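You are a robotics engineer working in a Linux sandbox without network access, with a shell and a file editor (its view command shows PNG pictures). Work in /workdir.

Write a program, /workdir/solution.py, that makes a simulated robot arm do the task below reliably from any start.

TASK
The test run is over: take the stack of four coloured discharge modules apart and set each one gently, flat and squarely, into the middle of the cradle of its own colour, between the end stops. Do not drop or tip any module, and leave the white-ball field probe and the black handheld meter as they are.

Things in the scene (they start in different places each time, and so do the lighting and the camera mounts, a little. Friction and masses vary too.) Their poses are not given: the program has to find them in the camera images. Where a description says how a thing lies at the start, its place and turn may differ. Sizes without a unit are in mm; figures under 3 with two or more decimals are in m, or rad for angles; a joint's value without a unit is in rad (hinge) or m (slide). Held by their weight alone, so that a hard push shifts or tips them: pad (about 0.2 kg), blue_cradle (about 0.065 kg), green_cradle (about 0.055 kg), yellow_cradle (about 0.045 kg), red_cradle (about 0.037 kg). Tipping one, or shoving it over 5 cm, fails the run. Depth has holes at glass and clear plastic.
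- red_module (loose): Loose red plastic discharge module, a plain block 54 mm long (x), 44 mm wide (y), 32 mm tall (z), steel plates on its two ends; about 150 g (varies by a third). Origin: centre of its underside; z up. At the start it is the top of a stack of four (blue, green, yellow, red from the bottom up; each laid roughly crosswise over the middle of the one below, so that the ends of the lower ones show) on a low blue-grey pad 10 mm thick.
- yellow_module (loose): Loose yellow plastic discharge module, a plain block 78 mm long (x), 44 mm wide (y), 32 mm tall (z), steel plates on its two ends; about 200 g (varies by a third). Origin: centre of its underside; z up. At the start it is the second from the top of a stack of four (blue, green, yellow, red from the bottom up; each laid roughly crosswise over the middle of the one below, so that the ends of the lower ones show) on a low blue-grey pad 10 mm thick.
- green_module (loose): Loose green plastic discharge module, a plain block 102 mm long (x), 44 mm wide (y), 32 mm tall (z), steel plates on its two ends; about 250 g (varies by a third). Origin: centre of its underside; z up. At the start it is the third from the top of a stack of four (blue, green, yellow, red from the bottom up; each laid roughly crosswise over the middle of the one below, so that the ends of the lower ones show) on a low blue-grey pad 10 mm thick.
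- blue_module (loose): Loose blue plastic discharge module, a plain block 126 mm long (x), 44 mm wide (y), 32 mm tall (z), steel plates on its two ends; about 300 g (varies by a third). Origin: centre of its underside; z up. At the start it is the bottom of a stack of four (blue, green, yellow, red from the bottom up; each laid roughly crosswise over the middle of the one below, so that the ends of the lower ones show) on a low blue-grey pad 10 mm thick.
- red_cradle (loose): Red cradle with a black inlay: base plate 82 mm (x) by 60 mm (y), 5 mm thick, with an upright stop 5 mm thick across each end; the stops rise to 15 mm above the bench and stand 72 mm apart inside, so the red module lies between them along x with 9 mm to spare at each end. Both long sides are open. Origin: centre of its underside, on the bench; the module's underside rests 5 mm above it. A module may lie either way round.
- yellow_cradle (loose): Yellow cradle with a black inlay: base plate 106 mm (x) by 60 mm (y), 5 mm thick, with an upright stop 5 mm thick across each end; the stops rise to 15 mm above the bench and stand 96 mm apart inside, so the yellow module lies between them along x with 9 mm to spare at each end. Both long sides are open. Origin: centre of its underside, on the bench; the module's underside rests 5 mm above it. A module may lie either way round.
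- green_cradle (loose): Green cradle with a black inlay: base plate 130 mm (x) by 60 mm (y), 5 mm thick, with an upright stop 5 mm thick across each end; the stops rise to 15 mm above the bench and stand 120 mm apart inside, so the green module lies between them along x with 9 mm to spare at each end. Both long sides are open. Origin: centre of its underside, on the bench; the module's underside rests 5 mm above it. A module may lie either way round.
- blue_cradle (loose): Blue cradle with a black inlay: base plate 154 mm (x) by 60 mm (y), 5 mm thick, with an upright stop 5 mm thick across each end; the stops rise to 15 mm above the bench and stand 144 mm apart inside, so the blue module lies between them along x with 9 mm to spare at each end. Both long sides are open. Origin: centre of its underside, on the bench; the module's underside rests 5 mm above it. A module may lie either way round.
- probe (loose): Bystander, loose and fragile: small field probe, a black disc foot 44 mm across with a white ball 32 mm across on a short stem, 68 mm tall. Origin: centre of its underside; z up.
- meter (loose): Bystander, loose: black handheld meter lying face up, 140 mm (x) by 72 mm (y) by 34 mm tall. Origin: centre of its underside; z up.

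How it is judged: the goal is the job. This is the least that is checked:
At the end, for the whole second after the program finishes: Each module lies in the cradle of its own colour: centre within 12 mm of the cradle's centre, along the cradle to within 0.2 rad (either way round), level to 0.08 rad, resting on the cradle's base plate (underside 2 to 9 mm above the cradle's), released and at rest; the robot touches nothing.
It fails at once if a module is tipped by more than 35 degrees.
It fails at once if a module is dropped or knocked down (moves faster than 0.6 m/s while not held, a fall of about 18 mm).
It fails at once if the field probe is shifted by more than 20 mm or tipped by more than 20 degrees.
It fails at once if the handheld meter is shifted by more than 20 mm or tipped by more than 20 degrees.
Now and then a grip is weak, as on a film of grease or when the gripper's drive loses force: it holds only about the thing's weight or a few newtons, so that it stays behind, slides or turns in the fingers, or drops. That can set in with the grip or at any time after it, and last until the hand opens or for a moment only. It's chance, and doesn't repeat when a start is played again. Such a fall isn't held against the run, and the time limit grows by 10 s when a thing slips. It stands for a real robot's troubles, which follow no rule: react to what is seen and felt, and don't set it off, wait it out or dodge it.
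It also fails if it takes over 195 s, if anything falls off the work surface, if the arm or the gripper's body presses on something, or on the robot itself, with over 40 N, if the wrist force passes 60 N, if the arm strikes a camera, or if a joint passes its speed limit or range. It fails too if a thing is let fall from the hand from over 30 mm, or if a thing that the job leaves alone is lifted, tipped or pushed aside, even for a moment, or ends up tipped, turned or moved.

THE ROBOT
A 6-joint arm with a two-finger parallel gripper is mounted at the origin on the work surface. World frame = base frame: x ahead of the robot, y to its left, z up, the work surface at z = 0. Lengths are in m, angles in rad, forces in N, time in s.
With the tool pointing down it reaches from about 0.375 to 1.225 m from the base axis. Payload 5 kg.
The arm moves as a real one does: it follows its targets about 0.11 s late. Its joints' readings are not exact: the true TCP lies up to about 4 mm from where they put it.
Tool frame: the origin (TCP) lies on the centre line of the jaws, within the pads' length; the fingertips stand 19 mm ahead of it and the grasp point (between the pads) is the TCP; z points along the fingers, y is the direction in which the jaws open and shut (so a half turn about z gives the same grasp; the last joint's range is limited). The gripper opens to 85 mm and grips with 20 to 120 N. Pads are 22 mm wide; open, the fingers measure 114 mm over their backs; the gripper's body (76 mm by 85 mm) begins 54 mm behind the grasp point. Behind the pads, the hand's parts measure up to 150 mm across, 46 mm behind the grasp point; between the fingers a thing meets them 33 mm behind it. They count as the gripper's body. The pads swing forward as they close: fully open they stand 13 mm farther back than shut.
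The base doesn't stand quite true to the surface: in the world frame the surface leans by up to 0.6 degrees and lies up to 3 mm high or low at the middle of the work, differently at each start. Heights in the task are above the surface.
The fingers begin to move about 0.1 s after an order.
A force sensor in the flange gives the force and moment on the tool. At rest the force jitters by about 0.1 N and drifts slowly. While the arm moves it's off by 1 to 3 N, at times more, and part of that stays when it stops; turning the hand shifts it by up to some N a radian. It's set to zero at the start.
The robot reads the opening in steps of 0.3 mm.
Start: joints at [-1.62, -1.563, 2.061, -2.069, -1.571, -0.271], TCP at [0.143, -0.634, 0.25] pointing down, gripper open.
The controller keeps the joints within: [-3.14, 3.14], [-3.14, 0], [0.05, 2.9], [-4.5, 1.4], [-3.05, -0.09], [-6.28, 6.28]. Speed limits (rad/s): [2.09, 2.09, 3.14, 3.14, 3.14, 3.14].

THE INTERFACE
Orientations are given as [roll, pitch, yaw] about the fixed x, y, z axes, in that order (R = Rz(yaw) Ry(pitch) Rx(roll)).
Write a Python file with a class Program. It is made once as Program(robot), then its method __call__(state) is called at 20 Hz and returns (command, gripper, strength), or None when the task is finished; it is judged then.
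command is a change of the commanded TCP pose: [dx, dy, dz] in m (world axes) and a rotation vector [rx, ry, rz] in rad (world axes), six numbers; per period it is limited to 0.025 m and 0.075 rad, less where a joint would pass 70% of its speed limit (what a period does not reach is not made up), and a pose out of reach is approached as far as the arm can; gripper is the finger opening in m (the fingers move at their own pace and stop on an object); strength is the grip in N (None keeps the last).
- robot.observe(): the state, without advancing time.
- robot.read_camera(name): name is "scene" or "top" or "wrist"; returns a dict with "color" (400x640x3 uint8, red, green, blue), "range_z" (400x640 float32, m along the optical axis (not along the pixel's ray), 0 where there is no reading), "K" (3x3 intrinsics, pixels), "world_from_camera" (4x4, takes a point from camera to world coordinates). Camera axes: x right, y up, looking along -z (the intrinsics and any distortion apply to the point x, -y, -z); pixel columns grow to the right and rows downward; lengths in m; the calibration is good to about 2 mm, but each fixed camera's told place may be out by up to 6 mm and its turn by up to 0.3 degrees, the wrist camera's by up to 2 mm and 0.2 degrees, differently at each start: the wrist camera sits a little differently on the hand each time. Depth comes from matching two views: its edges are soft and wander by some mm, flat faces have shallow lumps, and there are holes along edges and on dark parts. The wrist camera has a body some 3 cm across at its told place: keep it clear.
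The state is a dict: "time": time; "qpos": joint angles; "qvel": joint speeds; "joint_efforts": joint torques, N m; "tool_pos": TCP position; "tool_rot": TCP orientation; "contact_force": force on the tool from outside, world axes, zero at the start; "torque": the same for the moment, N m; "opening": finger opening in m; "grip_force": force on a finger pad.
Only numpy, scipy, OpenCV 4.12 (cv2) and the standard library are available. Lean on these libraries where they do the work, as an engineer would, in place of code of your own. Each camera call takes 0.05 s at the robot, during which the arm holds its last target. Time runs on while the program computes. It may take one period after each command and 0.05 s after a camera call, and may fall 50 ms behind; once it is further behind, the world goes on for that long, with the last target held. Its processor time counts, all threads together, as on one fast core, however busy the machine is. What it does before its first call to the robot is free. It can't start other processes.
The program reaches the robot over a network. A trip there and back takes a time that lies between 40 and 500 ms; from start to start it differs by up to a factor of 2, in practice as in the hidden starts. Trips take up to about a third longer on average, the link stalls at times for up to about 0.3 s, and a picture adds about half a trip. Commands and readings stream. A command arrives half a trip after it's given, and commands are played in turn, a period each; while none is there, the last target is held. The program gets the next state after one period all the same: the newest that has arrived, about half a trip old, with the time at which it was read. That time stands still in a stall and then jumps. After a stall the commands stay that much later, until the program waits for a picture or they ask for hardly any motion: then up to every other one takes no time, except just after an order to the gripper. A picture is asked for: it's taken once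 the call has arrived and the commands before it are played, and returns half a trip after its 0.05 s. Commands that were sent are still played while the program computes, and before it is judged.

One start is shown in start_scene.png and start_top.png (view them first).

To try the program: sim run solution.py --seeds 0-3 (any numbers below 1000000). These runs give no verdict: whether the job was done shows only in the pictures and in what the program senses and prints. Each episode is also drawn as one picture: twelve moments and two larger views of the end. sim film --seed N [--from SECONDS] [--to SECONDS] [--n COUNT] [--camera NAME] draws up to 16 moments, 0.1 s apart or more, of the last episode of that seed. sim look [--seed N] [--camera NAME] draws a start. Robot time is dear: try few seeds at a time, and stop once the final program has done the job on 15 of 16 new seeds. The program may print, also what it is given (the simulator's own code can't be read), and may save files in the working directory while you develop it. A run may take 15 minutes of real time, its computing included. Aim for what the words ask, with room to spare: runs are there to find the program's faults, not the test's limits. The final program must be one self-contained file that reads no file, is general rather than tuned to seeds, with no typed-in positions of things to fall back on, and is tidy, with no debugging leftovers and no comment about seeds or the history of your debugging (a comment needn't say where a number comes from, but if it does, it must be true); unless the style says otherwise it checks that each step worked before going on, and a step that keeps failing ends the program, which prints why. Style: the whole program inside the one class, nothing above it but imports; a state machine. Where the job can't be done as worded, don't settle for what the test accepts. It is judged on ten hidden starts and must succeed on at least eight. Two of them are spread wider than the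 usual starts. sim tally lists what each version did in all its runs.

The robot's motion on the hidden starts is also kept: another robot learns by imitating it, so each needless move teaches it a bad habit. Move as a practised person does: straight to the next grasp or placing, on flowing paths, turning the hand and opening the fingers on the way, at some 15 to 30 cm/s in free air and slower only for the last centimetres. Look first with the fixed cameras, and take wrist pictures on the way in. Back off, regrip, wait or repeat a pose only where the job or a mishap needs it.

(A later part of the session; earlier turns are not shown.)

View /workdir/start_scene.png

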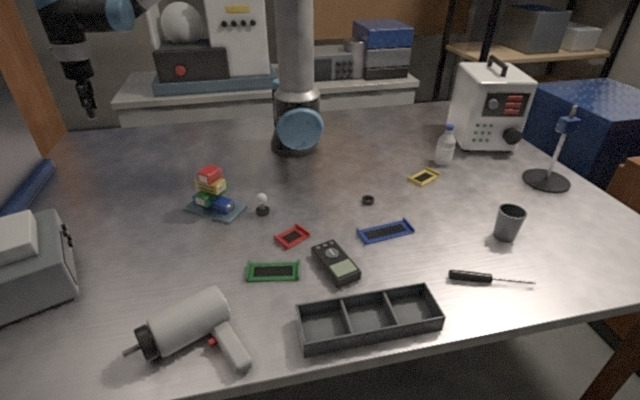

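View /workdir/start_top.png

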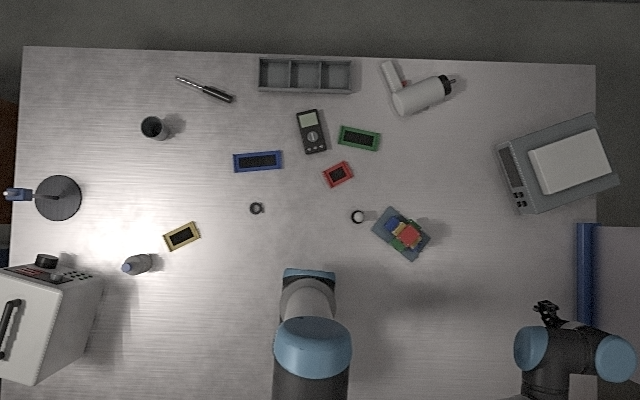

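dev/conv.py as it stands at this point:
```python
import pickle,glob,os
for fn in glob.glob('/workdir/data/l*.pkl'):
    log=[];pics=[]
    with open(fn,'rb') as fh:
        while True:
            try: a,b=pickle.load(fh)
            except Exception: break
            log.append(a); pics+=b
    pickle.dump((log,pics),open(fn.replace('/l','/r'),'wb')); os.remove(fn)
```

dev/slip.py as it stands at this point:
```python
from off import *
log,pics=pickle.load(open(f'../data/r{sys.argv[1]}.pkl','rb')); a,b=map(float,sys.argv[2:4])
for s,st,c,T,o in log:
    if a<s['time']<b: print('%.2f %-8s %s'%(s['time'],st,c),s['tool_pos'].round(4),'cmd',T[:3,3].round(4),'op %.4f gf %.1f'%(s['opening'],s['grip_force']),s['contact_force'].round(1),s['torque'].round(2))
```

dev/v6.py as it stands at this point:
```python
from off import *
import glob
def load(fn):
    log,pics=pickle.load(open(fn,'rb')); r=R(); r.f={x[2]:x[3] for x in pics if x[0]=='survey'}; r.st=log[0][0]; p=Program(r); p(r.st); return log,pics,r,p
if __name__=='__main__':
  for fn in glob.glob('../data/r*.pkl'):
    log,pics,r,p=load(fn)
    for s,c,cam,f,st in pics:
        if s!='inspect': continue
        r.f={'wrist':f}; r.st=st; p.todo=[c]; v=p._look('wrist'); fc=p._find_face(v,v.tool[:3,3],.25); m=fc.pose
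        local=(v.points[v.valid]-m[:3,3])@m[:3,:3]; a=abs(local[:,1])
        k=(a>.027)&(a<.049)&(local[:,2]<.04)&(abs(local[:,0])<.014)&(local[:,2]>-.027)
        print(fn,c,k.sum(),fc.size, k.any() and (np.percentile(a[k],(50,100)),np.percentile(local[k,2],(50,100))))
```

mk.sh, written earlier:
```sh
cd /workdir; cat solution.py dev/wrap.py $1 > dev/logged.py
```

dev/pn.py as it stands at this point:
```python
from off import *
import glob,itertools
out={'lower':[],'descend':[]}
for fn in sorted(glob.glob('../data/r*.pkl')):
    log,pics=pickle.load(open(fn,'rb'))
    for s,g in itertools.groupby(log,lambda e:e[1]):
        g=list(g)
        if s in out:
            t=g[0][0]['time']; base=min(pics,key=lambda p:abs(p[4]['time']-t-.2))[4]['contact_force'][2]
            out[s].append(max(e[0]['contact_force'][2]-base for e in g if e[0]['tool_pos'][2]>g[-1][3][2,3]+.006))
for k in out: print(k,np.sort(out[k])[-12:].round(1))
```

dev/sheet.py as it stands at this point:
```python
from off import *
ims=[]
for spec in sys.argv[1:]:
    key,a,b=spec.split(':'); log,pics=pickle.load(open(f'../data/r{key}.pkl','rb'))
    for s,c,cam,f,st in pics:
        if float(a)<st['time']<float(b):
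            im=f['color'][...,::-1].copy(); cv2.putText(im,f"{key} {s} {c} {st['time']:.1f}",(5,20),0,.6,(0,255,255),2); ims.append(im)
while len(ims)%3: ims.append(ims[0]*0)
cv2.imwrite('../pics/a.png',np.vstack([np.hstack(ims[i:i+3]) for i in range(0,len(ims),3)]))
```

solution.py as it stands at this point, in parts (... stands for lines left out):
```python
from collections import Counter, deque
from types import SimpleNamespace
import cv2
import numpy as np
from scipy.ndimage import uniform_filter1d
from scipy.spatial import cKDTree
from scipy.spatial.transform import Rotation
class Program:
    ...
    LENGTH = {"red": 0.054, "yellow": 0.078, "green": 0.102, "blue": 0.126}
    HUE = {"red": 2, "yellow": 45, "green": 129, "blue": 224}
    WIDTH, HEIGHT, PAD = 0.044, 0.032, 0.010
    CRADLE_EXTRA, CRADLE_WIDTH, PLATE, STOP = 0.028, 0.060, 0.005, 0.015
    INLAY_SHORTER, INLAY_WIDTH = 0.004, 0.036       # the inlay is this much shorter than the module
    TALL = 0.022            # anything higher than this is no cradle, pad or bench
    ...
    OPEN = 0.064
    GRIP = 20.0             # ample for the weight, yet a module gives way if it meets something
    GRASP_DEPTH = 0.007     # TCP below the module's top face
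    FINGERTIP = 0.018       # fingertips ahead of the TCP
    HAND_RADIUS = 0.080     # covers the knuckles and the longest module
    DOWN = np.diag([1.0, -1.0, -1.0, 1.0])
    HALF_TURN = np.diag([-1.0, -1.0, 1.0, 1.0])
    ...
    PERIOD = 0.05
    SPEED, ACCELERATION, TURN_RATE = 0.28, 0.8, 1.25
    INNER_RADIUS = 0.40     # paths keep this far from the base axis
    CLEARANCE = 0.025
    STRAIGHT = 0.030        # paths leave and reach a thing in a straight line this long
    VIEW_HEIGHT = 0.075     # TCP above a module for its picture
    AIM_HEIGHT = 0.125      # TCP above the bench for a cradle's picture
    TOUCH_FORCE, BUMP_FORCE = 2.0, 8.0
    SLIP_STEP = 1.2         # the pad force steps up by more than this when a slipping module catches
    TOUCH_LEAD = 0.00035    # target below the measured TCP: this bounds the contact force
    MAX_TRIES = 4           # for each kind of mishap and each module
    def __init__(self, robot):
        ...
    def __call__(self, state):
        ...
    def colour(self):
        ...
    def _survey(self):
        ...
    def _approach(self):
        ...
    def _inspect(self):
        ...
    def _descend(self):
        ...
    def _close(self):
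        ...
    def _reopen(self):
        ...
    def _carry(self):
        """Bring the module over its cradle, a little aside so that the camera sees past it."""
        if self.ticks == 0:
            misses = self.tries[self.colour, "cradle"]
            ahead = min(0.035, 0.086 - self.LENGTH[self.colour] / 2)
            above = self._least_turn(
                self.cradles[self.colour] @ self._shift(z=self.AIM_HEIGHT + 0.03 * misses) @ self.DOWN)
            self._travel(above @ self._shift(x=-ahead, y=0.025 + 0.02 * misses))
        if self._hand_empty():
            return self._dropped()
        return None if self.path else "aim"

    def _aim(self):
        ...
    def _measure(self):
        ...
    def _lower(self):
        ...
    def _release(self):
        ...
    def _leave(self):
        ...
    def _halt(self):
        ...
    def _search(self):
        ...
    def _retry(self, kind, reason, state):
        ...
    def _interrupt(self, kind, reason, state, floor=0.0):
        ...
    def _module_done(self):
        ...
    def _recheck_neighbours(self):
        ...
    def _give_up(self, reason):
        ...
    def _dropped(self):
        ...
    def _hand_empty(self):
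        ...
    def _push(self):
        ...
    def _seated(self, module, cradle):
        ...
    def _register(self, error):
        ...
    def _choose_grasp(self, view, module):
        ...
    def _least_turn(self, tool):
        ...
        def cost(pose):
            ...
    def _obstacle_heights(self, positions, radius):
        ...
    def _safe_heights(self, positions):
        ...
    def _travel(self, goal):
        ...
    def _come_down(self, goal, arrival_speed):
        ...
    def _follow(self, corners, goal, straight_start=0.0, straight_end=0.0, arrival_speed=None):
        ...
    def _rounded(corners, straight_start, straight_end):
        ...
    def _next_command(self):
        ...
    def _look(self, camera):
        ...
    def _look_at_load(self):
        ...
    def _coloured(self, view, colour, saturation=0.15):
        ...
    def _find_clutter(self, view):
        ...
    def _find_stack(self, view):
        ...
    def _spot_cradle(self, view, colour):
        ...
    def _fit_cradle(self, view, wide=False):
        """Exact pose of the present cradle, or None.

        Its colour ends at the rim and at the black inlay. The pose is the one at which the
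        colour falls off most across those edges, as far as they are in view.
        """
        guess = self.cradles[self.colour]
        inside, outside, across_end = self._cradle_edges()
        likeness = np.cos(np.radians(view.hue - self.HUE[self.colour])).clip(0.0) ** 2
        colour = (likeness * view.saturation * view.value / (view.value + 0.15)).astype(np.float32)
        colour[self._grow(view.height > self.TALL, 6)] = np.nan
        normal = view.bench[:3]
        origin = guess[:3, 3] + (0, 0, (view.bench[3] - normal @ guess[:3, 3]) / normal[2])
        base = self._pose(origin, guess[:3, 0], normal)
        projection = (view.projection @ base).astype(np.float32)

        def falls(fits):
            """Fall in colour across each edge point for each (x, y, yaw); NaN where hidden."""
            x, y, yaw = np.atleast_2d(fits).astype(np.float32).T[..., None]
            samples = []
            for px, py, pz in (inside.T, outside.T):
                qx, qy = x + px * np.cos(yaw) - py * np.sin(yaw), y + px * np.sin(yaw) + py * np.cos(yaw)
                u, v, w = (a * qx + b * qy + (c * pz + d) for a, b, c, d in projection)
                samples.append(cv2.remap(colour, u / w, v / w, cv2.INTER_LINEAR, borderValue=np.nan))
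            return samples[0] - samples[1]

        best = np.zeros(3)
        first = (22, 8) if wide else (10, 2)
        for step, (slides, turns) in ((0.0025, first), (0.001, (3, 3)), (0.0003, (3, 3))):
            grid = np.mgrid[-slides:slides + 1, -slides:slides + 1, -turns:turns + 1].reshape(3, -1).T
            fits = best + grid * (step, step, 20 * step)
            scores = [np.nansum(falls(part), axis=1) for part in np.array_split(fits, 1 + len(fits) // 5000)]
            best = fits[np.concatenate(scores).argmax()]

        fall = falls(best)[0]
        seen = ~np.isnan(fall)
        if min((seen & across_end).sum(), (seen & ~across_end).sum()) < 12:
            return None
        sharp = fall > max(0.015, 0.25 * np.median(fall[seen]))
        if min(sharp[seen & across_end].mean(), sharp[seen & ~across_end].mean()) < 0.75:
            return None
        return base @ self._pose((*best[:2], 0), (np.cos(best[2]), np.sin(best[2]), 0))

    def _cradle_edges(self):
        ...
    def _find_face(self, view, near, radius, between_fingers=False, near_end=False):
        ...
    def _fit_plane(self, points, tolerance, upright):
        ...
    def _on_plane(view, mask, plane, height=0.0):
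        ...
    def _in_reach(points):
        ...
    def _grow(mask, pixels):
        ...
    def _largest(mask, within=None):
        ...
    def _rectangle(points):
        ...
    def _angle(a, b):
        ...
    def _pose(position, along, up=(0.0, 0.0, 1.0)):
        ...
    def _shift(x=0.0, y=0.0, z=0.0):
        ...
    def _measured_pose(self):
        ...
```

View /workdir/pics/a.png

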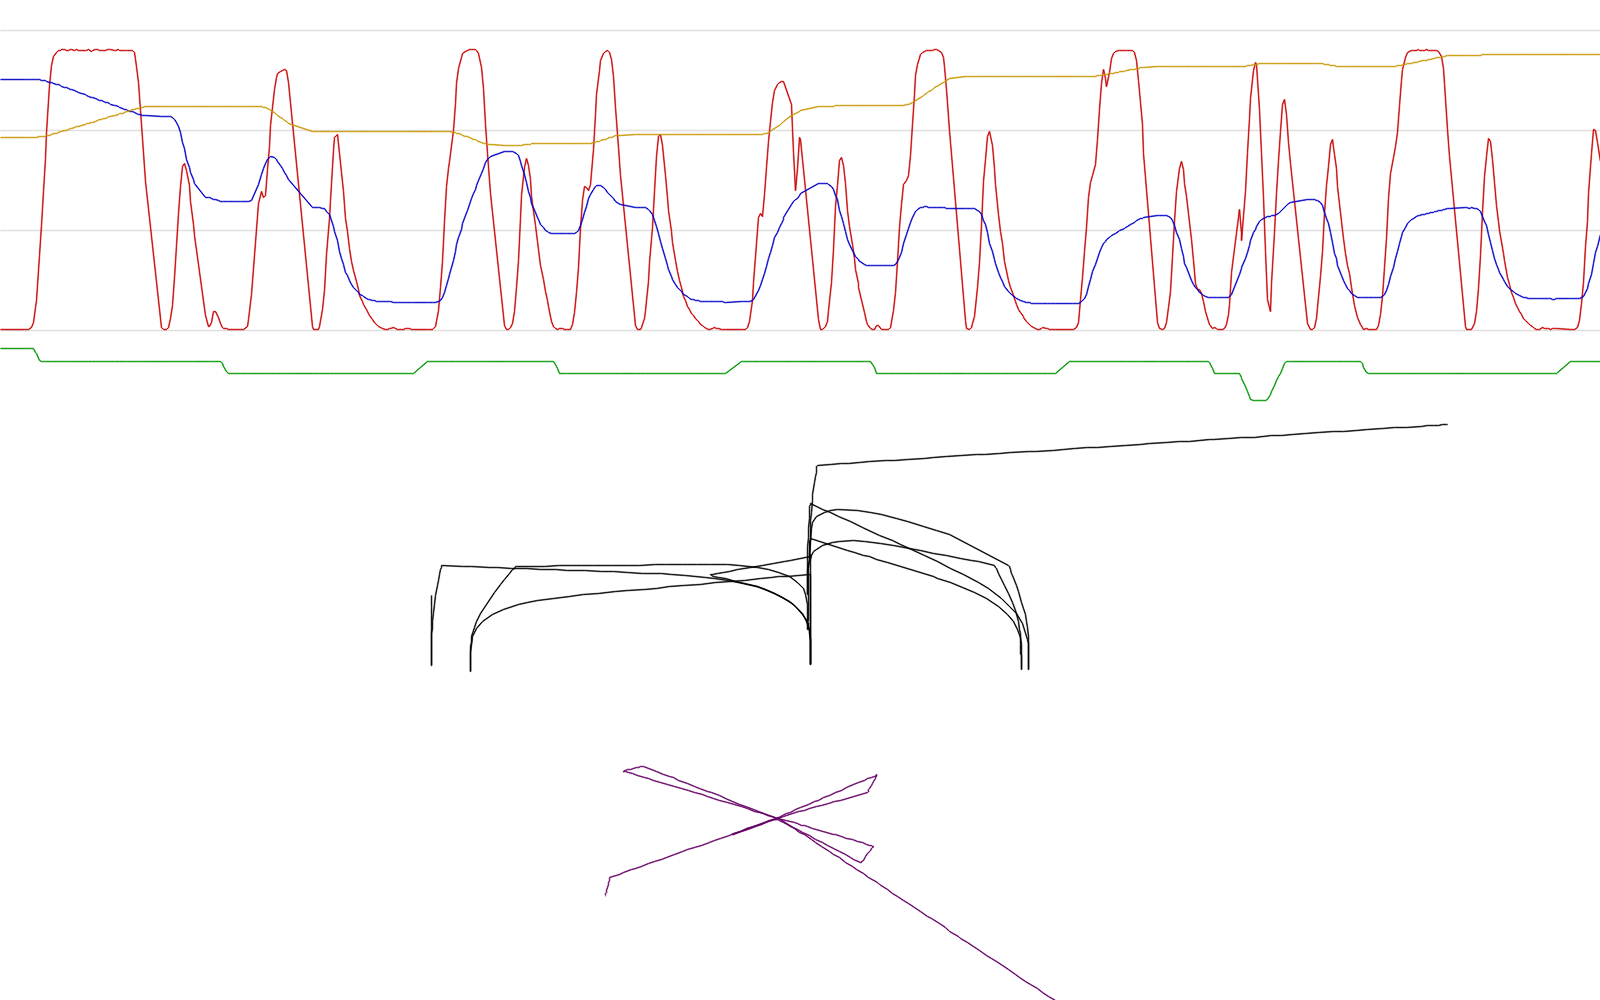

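```bash
cd /workdir; cat > dev/p4.py <<'E'
s=open('/workdir/solution.py').read()
def rep(a,b):
    global s
    assert s.count(a)==1,(a,s.count(a)); s=s.replace(a,b)
rep("ahead = min(0.035, 0.086 - self.LENGTH[self.colour] / 2)","ahead = np.clip(self.LENGTH[self.colour] / 2 - 0.028, 0.010, 0.025)")
rep("""            self._travel(above @ self._shift(x=-ahead, y=0.025 + 0.02 * misses))
""","""            side = np.copysign(0.030 + 0.02 * misses, (self.target[:3, 3] - above[:3, 3]) @ above[:3, 1])
            camera_side = np.linalg.inv(self.mount)[1, 3]
            self._travel(above @ self._shift(x=-ahead, y=side + camera_side))
""")
open('/workdir/solution.py','w').write(s)
E
python3 dev/p4.py
cat > dev/faults.py <<'E'

_L = Program
class Program(_L):
    done=None
    def once(s,k):
        s.done=s.done or set()
        if (k,s.colour) in s.done: return False
        s.done.add((k,s.colour)); print('  INJECT',k,s.colour); return True
    def _aim(s):
        if s.colour=='blue' and s.once('badguess'):
            s.cradles['blue']=s.cradles['blue']@s._pose((.035,.03,0),(np.cos(.3),np.sin(.3),0))
        n=super()._aim()
        if n=='measure':
            c=s.colour; s.true=s.cradles[c].copy(); s.fake=None
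            if c in('yellow',) and s.once('onstop'):
                s.cradles[c]=s.true@s._pose((.02,.003,.010),(np.cos(.1),np.sin(.1),0)); s.fake='stop'
            elif c in('green','red') and s.once('bench'):
                best=None
                for a in np.arange(0,6.28,.3):
                    for d in (.13,.16):
                        p=s.true[:3,3]+(d*np.cos(a),d*np.sin(a),0)
                        if np.hypot(*p[:2])>.45 and s._obstacle_heights(p[None],.10)[0]<.02 and min(np.linalg.norm(q[:2,3]-p[:2]) for q in list(s.cradles.values())+[s.modules['blue']])>.125: best=p
                if best is not None:
                    q=s.true@s._pose((0,0,-.005),(np.cos(.6),np.sin(.6),0)); q[:3,3]=best+(0,0,-.005)-(0,0,s.true[:2,2]@(best-s.true[:3,3])[:2]); s.cradles[c]=q; s.fake='bench'
        return n
    def _release(s):
        if s.fake and s.ticks>=5:
            s.cradles[s.colour]=s.true
            if s.fake=='bench':
                s.fake=None; s.robot.read_camera('wrist'); s.reading=s.robot.observe()
                s.last_held=s.target[:3,3]+((.05,.06,.08) if s.colour=='red' else (0,-np.sign(s.target[1,3])*.35,.08)); s.velocity=np.zeros(3)
                return s._dropped()
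        return super()._release()
    def _close(s):
        if s.colour=='red' and not s.tries['red','grasp']: s.reading=dict(s.reading,grip_force=3.0)
        return super()._close()
    def _lower(s):
        if s.colour=='blue' and s.ticks>(8 if not s.tries['blue','shift'] else 22) and s.tries['blue','shift']<2: s.least_grip-=3
        return super()._lower()
E
sh dev/mk.sh dev/faults.py; sim run dev/logged.py --seeds 30-32 ; python3 dev/conv.py
```

```text
seed 30: ran (71.95 s, 0.82 s of it while the program computed)
  peaks (forces smoothed over 0.04 s; joint_speed as a share of its limit): {'wrist_N': 9.09, 'joint_speed': 0.49}
  printed:
    key 56_-28
       t=4.98 in close
    red: the grip is weak; trying again
      INJECT bench red
       t=11.87 in release
    red: the module slipped out of the fingers; trying again
       t=19.9 red off mm [-0.1 -0.2  0.1] yaw -0.017 tilt 0.002 peak 11.5 touch ticks 54 inhand [ 1.7 -0.2  0.2] [0.003 0.   ]
    the red module lies in its cradle
       t=27.75 in aim
    yellow: the cradle can't be made out; trying again
      INJECT onstop yellow
       t=31.0 yellow off mm [16.5  2.8  6. ] yaw -0.098 tilt 0.148 peak 7.5 touch ticks 34 inhand [-0.5 -0.3 -7.1] [ 0.001 -0.001]
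       t=30.99 in release
    yellow: the module doesn't lie squarely in its cradle; trying again
       t=37.2 yellow off mm [-0.  -0.1  0.6] yaw 0.003 tilt 0.001 peak 8.2 touch ticks 41 inhand [-0.4 -0.1 -7.5] [0.001 0.002]
    the yellow module lies in its cradle
      INJECT bench green
       t=46.91 in release
    green: the module slipped out of the fingers; trying again
       t=49.52 in inspect
    green: the module can't be found; trying again
       t=54.07 in carry
    green: the module slipped out of the fingers; trying again
       t=61.2 green off mm [0.  0.1 0.5] yaw 0.006 tilt 0.003 peak 6.8 touch ticks 40 inhand [19.1 -0.1 -7.1] [0.001 0.007]
    the green module lies in its cradle
      INJECT badguess blue
       t=66.98 in lower
    blue: the module shifted in the fingers; trying again
       t=69.8 blue off mm [-0.  -0.6  0.4] yaw 0.010 tilt 0.001 peak 10.5 touch ticks 43 inhand [-0.4  0.2 -7.1] [-0.  0.]
    the blue module lies in its cradle
seed 31: stopped at 47.78 s: the force at the wrist passed 60 N (47.78 s, 0.38 s of it while the program computed)
  peaks (forces smoothed over 0.04 s; joint_speed as a share of its limit): {'wrist_N': 61.39, 'joint_speed': 0.41}
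  printed:
    key 45_-38
       t=4.61 in close
    red: the grip is weak; trying again
      INJECT bench red
       t=12.74 in release
    red: the module slipped out of the fingers; trying again
       t=18.11 in lower
    red: the module shifted in the fingers; trying again
       t=20.6 red off mm [-0.5 -0.5 -0.5] yaw -0.003 tilt 0.000 peak 9.2 touch ticks 34 inhand [-5.8  1.6  4.1] [-0.082 -0.006]
    the red module lies in its cradle
      INJECT onstop yellow
       t=31.4 yellow off mm [16.7  2.7  4.5] yaw -0.102 tilt 0.151 peak 5.4 touch ticks 48 inhand [ 0.   1.1 -6.4] [ 0.001 -0.001]
       t=31.37 in release
    yellow: the module doesn't lie squarely in its cradle; trying again
       t=37.3 yellow off mm [ 0.  -0.1 -0.5] yaw 0.003 tilt 0.004 peak 10.7 touch ticks 34 inhand [-0.4  1.1 -6. ] [ 0.002 -0.003]
    the yellow module lies in its cradle
      INJECT bench green
seed 32: ran (70.28 s, 0.72 s of it while the program computed)
  peaks (forces smoothed over 0.04 s; joint_speed as a share of its limit): {'wrist_N': 17.71, 'joint_speed': 0.44}
  printed:
    key 65_-24
       t=5.51 in close
    red: the grip is weak; trying again
      INJECT bench red
       t=12.97 in release
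    red: the module slipped out of the fingers; trying again
       t=21.2 red off mm [-0.   0.1 -0.7] yaw 0.001 tilt 0.001 peak 7.7 touch ticks 54 inhand [ 2.3 -0.6  1. ] [0.002 0.001]
    the red module lies in its cradle
      INJECT onstop yellow
       t=31.3 yellow off mm [16.5  2.6  4.6] yaw -0.099 tilt 0.147 peak 5.4 touch ticks 45 inhand [-0.6 -0.5 -6.5] [-0.    -0.001]
       t=31.27 in release
    yellow: the module doesn't lie squarely in its cradle; trying again
       t=37.2 yellow off mm [-0.  -0.3 -0.5] yaw -0.002 tilt 0.002 peak 11.6 touch ticks 33 inhand [ 0.1 -0.4 -6.7] [ 0.001 -0.001]
    the yellow module lies in its cradle
      INJECT bench green
       t=45.91 in release
    green: the module slipped out of the fingers; trying again
       t=48.51 in inspect
    green: the module can't be found; trying again
       t=57.5 green off mm [-0.3 -0.1 -0.5] yaw 0.005 tilt 0.003 peak 9.9 touch ticks 56 inhand [ 0.1 -0.4 -6.4] [0.001 0.001]
    the green module lies in its cradle
      INJECT badguess blue
       t=65.15 in lower
    blue: the module shifted in the fingers; trying again
       t=68.0 blue off mm [-0.1 -0.3 -0.8] yaw 0.007 tilt 0.001 peak 10.4 touch ticks 43 inhand [-1.1 -0.2 -6.4] [-0.     0.001]
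    the blue module lies in its cradle
seed 30 drawn, picture: /workdir/pics/film_37_30.png
seed 31 drawn, picture: /workdir/pics/film_37_31.png
seed 32 drawn, picture: /workdir/pics/film_37_32.png
3 run
```

```bash
cd /workdir/dev; python3 sheet.py 45_-38:14:16 45_-38:45:48 56_-28:13:15 56_-28:27.5:29 56_-28:49:58; python3 slip.py 45_-38 47.2 48;  python3 slip.py 56_-28 53.2 54.2
```

View /workdir/pics/a.png

View /workdir/pics/film_37_31.png

```text
47.22 lower    green [0.6677 0.2583 0.1047] cmd [0.7473 0.2561 0.0681] op 0.0435 gf 21.4 [-1.9 -7.9 -0.2] [-0.07  0.07 -0.11]
47.27 lower    green [0.681  0.2579 0.1004] cmd [0.75   0.256  0.0623] op 0.0435 gf 21.4 [-3.6 -7.2 -0.3] [-0.07  0.05 -0.11]
47.33 lower    green [0.6964 0.2575 0.0952] cmd [0.7509 0.256  0.0569] op 0.0435 gf 21.4 [-3.  -6.  -2.3] [-0.07 -0.   -0.11]
47.38 lower    green [0.709  0.2571 0.0906] cmd [0.751  0.256  0.0522] op 0.0435 gf 21.4 [-1.3 -5.5 -0.7] [-0.07 -0.07 -0.11]
47.42 lower    green [0.7207 0.2568 0.0857] cmd [0.751  0.256  0.0483] op 0.0435 gf 21.4 [-2.1 -5.5 -1.4] [-0.07 -0.15 -0.11]
47.48 lower    green [0.7307 0.2565 0.0805] cmd [0.751  0.256  0.0449] op 0.0435 gf 21.4 [-0.9 -7.6 -2.2] [-0.08 -0.19 -0.11]
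47.52 lower    green [0.7387 0.2562 0.0751] cmd [0.751  0.256  0.0422] op 0.0435 gf 21.4 [-0.5 -6.6 -0.7] [-0.08 -0.22 -0.1 ]
47.55 lower    green [0.7418 0.2562 0.0723] cmd [0.751  0.256  0.0398] op 0.0435 gf 21.4 [-0.8 -6.5 -1.3] [-0.08 -0.19 -0.11]
47.62 lower    green [0.7478 0.256  0.0639] cmd [0.751  0.256  0.0379] op 0.0435 gf 21.4 [-0.4 -7.  -1.7] [-0.08 -0.14 -0.11]
47.65 lower    green [0.7489 0.2559 0.0611] cmd [0.751  0.256  0.0362] op 0.0435 gf 21.4 [-0.4 -5.2 -1.8] [-0.07 -0.11 -0.1 ]
53.23 close    green [ 0.5152 -0.0969  0.0227] cmd [ 0.5153 -0.0969  0.0226] op 0.0639 gf 0.0 [-1.1 -0.8  0.4] [0.02 0.   0.  ]
53.28 close    green [ 0.5153 -0.0969  0.0226] cmd [ 0.5153 -0.0969  0.0226] op 0.0568 gf 0.0 [-1.  -0.9  0.7] [0.01 0.   0.  ]
53.33 close    green [ 0.5153 -0.0969  0.0226] cmd [ 0.5153 -0.0969  0.0226] op 0.0509 gf 0.0 [-1.2 -0.9  0. ] [ 0.02  0.   -0.  ]
53.38 carry    green [ 0.5153 -0.097   0.0226] cmd [ 0.5153 -0.0969  0.0229] op 0.0438 gf 20.1 [-2.9  4.3 24. ] [ 1.09  0.45 -0.04]
53.42 carry    green [ 0.5154 -0.097   0.0227] cmd [ 0.5153 -0.0969  0.0243] op 0.0438 gf 21.6 [-0.5 -1.4  2.6] [-0.07 -0.08  0.01]
53.46 carry    green [ 0.5154 -0.097   0.0227] cmd [ 0.5153 -0.0969  0.0273] op 0.0438 gf 21.6 [-1.  -0.7  2. ] [0.01 0.09 0.  ]
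53.52 carry    green [ 0.5154 -0.097   0.0227] cmd [ 0.5153 -0.0969  0.0323] op 0.0438 gf 21.6 [-0.9 -0.8  2. ] [-0.01  0.05 -0.  ]
53.57 carry    green [ 0.5154 -0.097   0.0227] cmd [ 0.5153 -0.0969  0.0393] op 0.0438 gf 21.5 [-0.4 -0.9  1.6] [-0.07 -0.01 -0.01]
53.62 carry    green [ 0.5153 -0.097   0.0227] cmd [ 0.5153 -0.0968  0.0474] op 0.0438 gf 21.2 [-0.9 -0.9 -0.6] [-0.09 -0.02  0.  ]
53.67 carry    green [ 0.5152 -0.0969  0.0232] cmd [ 0.5154 -0.0958  0.0559] op 0.0438 gf 15.1 [-0.8 -1.3 -2. ] [-0.01 -0.01  0.02]
53.72 carry    green [ 0.5151 -0.0969  0.0243] cmd [ 0.5157 -0.0925  0.0641] op 0.0438 gf 13.2 [-1.2 -0.4 -1.7] [ 0.04 -0.03  0.01]
53.77 carry    green [ 0.515  -0.0968  0.0269] cmd [ 0.5162 -0.0863  0.072 ] op 0.0438 gf 12.2 [-1.8 -0.4 -1.2] [0.01 0.04 0.01]
53.83 carry    green [ 0.515  -0.0968  0.0324] cmd [ 0.517  -0.0771  0.0796] op 0.0438 gf 10.1 [-1.  -0.4 -3.3] [0.03 0.   0.01]
53.88 carry    green [ 0.515  -0.0968  0.0385] cmd [ 0.518  -0.0658  0.0866] op 0.0438 gf 8.1 [-1.  -0.2 -3.3] [-0.06  0.08  0.02]
53.92 carry    green [ 0.5151 -0.0965  0.0445] cmd [ 0.5191 -0.0533  0.0927] op 0.0438 gf 6.3 [-0.6 -0.4 -1.9] [-0.14  0.1   0.02]
53.98 carry    green [ 0.5154 -0.0954  0.0525] cmd [ 0.5202 -0.0405  0.098 ] op 0.0392 gf 0.0 [-1.5 -1.5 -0.3] [-0.16  0.06 -0.  ]
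54.03 carry    green [ 0.5159 -0.0918  0.0619] cmd [ 0.5213 -0.0273  0.1028] op 0.0299 gf 0.0 [-1.  -1.4 -0.3] [-0.24  0.05 -0.  ]
54.07 halt     green [ 0.5163 -0.0883  0.0672] cmd [ 0.5222 -0.0168  0.1065] op 0.0248 gf 0.0 [ 0.1 -3.4  0.9] [-0.21  0.04 -0.01]
54.13 halt     green [ 0.5173 -0.0778  0.0774] cmd [ 0.5229 -0.009   0.1094] op 0.0139 gf 0.0 [ 0.2 -4.3 -0.6] [-0.18  0.05 -0.  ]
54.17 halt     green [ 0.5181 -0.0693  0.0833] cmd [ 0.5234 -0.0037  0.1113] op 0.0073 gf 0.0 [-0.6 -2.2 -1.6] [-0.13  0.04 -0.01]
```

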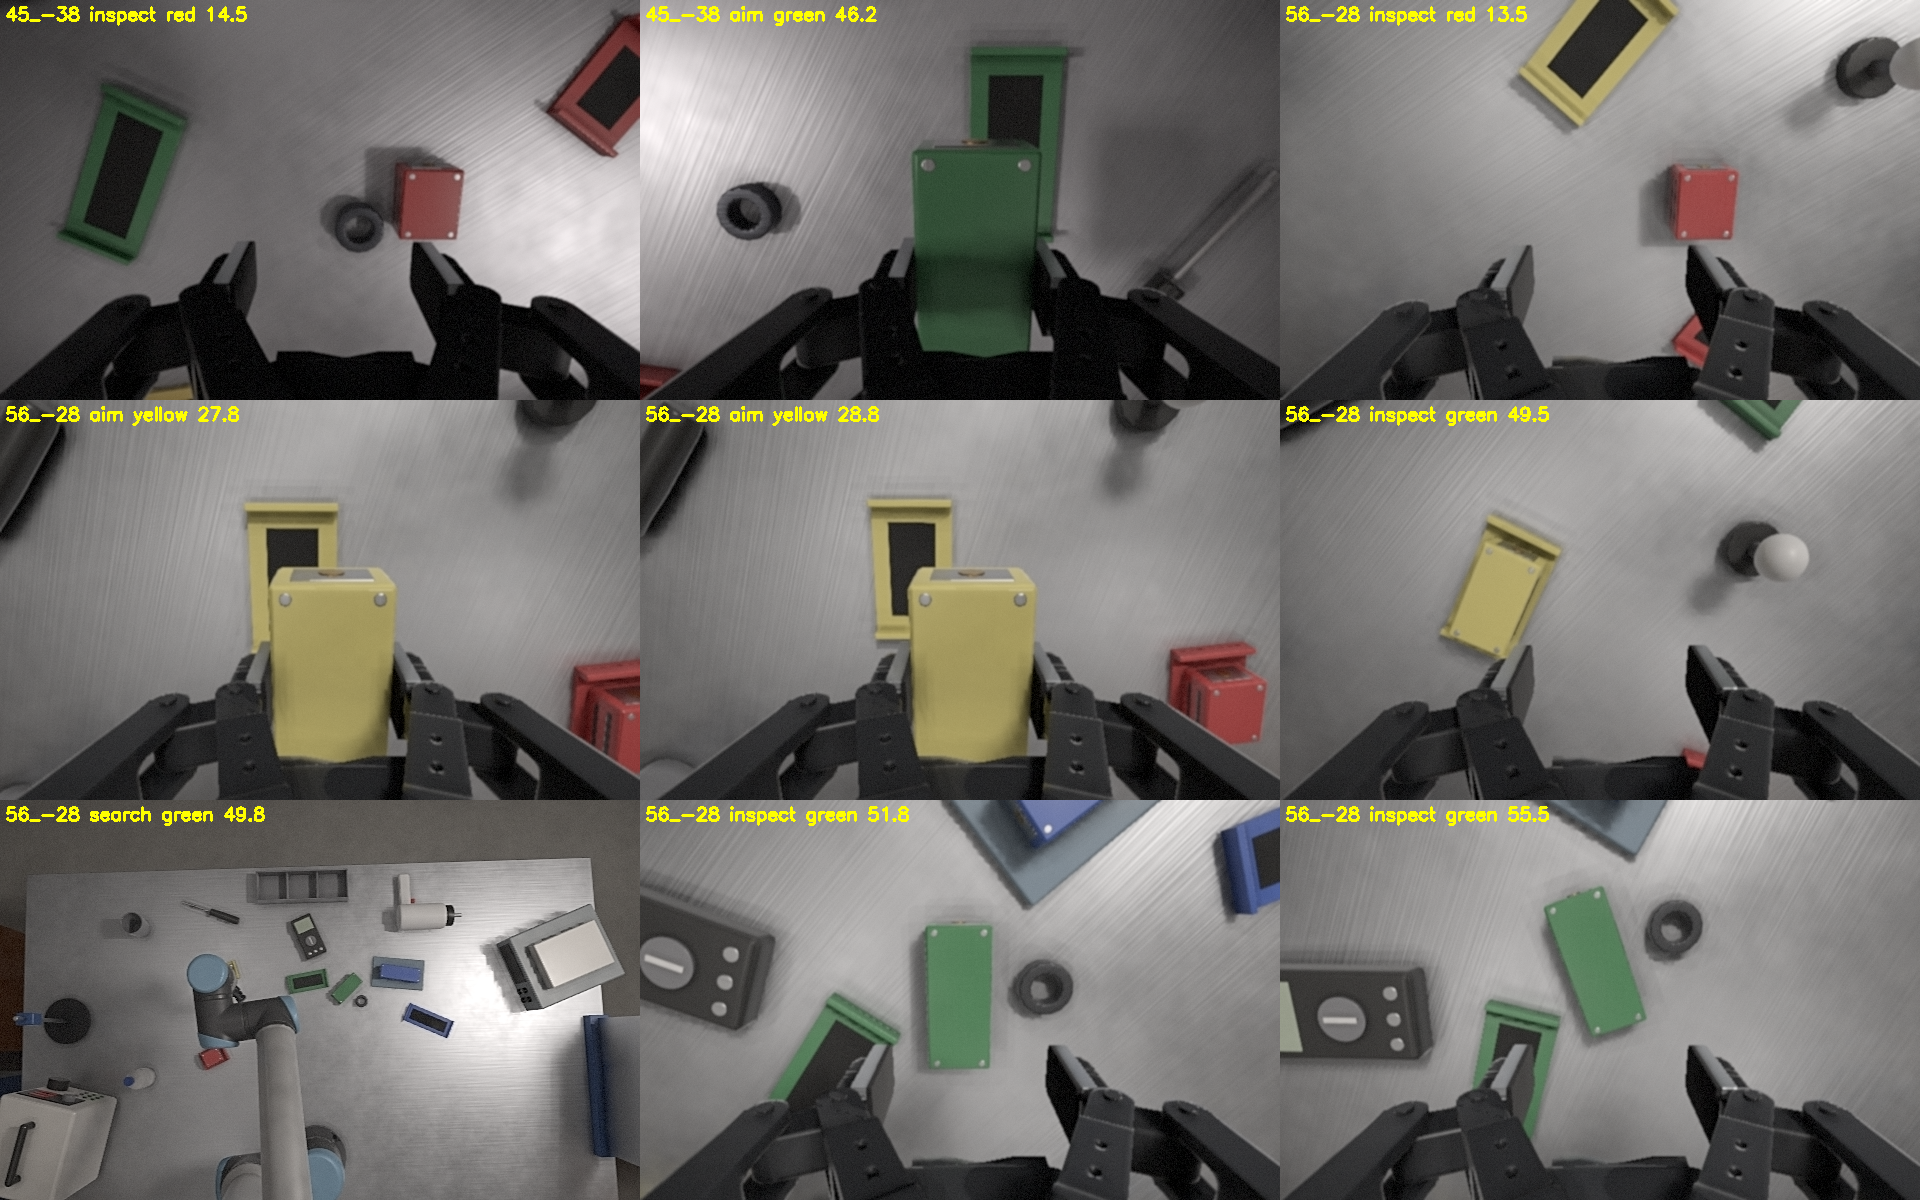

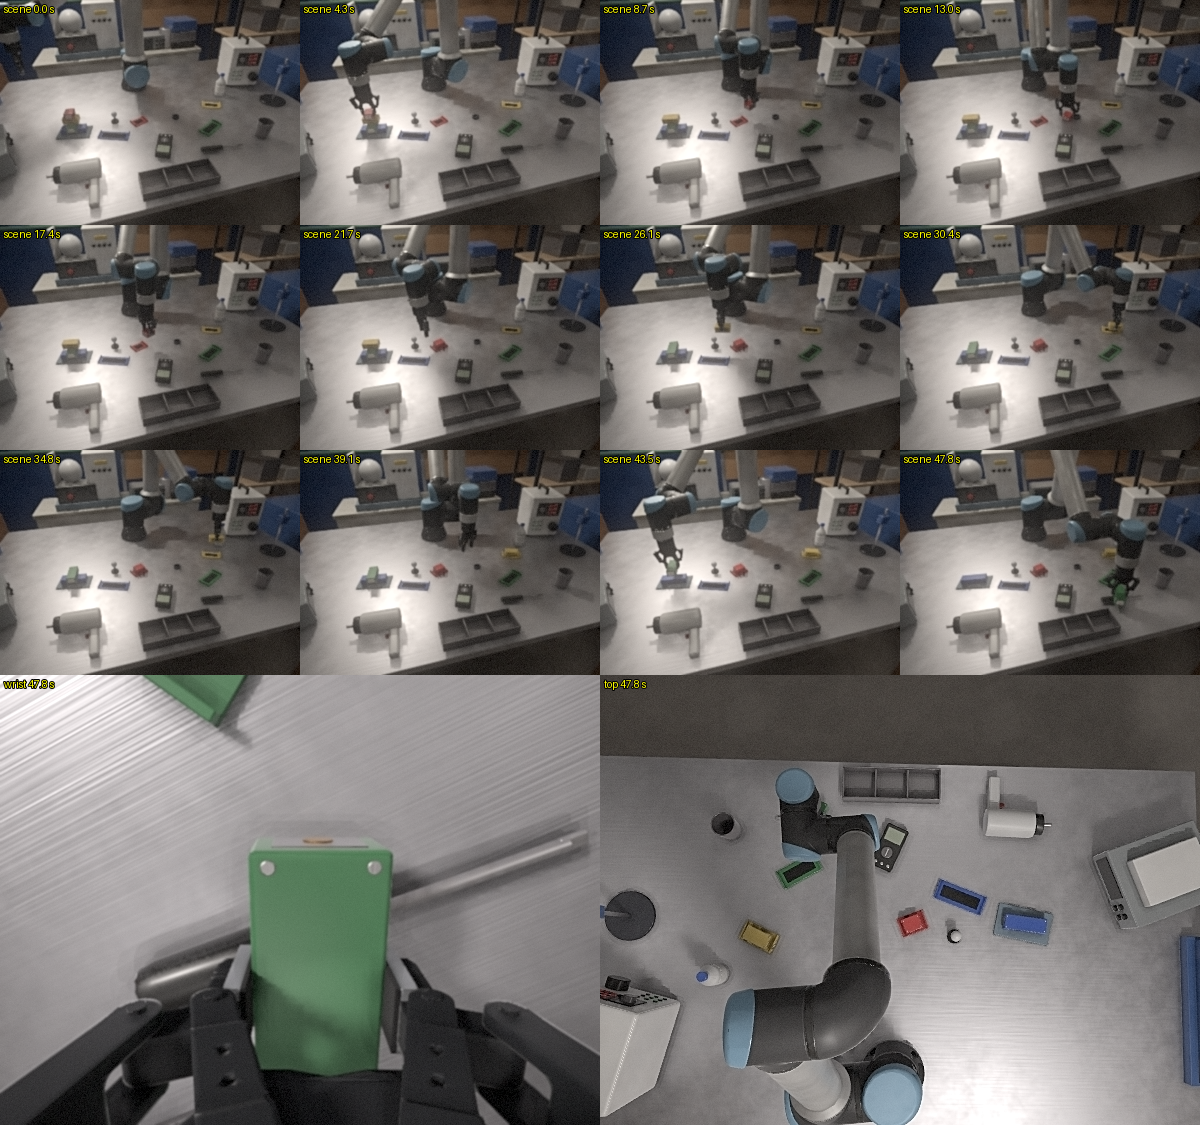

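```bash
cd /workdir/dev; cat > v10.py <<'E'
from v6 import *
import inspect,textwrap,solution
src=textwrap.dedent(inspect.getsource(Program._fit_cradle)).replace("    seen = ~np.isnan(fall)\n","    seen = ~np.isnan(fall); self.dbg=(fall,across_end,best,base,inside,outside,colour)\n")
exec(src,solution.__dict__); Program._fit_cradle=solution._fit_cradle
def proj(v,P): q=np.c_[P,np.ones(len(P))]@v.projection.T; return q[:,:2]/q[:,2:]
rows=[];ims=[]
for fn in sorted(glob.glob('../data/r*.pkl')):
    log,pics,r,p=load(fn)
    for s,c,cam,f,st in pics:
        if cam!='wrist' or (s!='aim' and p.registered) or s=='survey': continue
        r.f={'wrist':f}; r.st=st; p.todo=[c]+[k for k in p.LENGTH if k!=c]; v=p._look('wrist')
        if not p.registered: p._register(p._find_face(v,v.tool[:3,3],.25).pose[:3,3]-p.modules[c][:3,3]); continue
        q=p._fit_cradle(v); fall,e,best,base,i,o,col=p.dbg; seen=~np.isnan(fall); med=np.median(fall[seen]); sh=fall>max(.015,.25*med)
        row=(min(sh[seen&e].mean(),sh[seen&~e].mean()),fn[8:],c,q is not None,(seen&e).sum(),(seen&~e).sum(),sh[seen&e].mean().round(2),sh[seen&~e].mean().round(2),med.round(3),best); rows.append(row)
        if row[0]<.85:
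            im=cv2.resize(np.nan_to_num(col*600,nan=60).clip(0,255).astype('u1'),None,fx=3,fy=3); im=cv2.cvtColor(im,8)
            T=base@p._pose((*best[:2],0),(np.cos(best[2]),np.sin(best[2]),0))
            for x,a,b in zip(proj(v,(i+o)/2@T[:3,:3].T+T[:3,3]),seen,sh):
                if a: cv2.circle(im,tuple((x*3+1).astype(int).tolist()),2,(0,255,0) if b else (0,0,255),-1)
            ims.append(im[:900,650:1350])
for r_ in sorted(rows,key=lambda r:r[0])[:10]: print(*r_)
print(len(rows),'min counts',min(r[4] for r in rows),min(r[5] for r in rows),'min med',min(r[8] for r in rows))
if ims: cv2.imwrite('../pics/a.png',np.hstack(ims[:3]))
E
python3 v10.py
```

View /workdir/pics/a.png

```text
0.6666666666666666 r56_-28.pkl yellow False 30 42 0.67 0.9 0.202 [-0.001   0.0031 -0.014 ]
0.8888888888888888 r65_-24.pkl red True 32 45 1.0 0.89 0.185 [-0.0028  0.0043 -0.022 ]
0.9090909090909091 r57_15.pkl yellow True 33 66 0.97 0.91 0.176 [ 0.0003 -0.0028  0.006 ]
0.9180327868852459 r52_-3.pkl yellow True 34 61 1.0 0.92 0.175 [ 0.004  -0.0029 -0.02  ]
0.9444444444444444 r53_19.pkl yellow True 36 64 0.94 1.0 0.205 [ 0.005  -0.0057  0.    ]
0.9666666666666667 r65_-24.pkl yellow True 30 51 0.97 1.0 0.208 [0.0007 0.004  0.    ]
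0.9666666666666667 r65_-24.pkl yellow True 30 43 0.97 1.0 0.206 [ 0.0001  0.0053 -0.012 ]
0.967741935483871 r45_-38.pkl yellow True 31 54 0.97 1.0 0.171 [-0.0035  0.009  -0.006 ]
0.967741935483871 r55_26.pkl yellow True 31 64 0.97 1.0 0.171 [-0.0022  0.0046  0.    ]
0.967741935483871 r61_-27.pkl yellow True 32 62 0.97 0.97 0.169 [-0.0007  0.0034 -0.014 ]
97 min counts 19 30 min med 0.124
```

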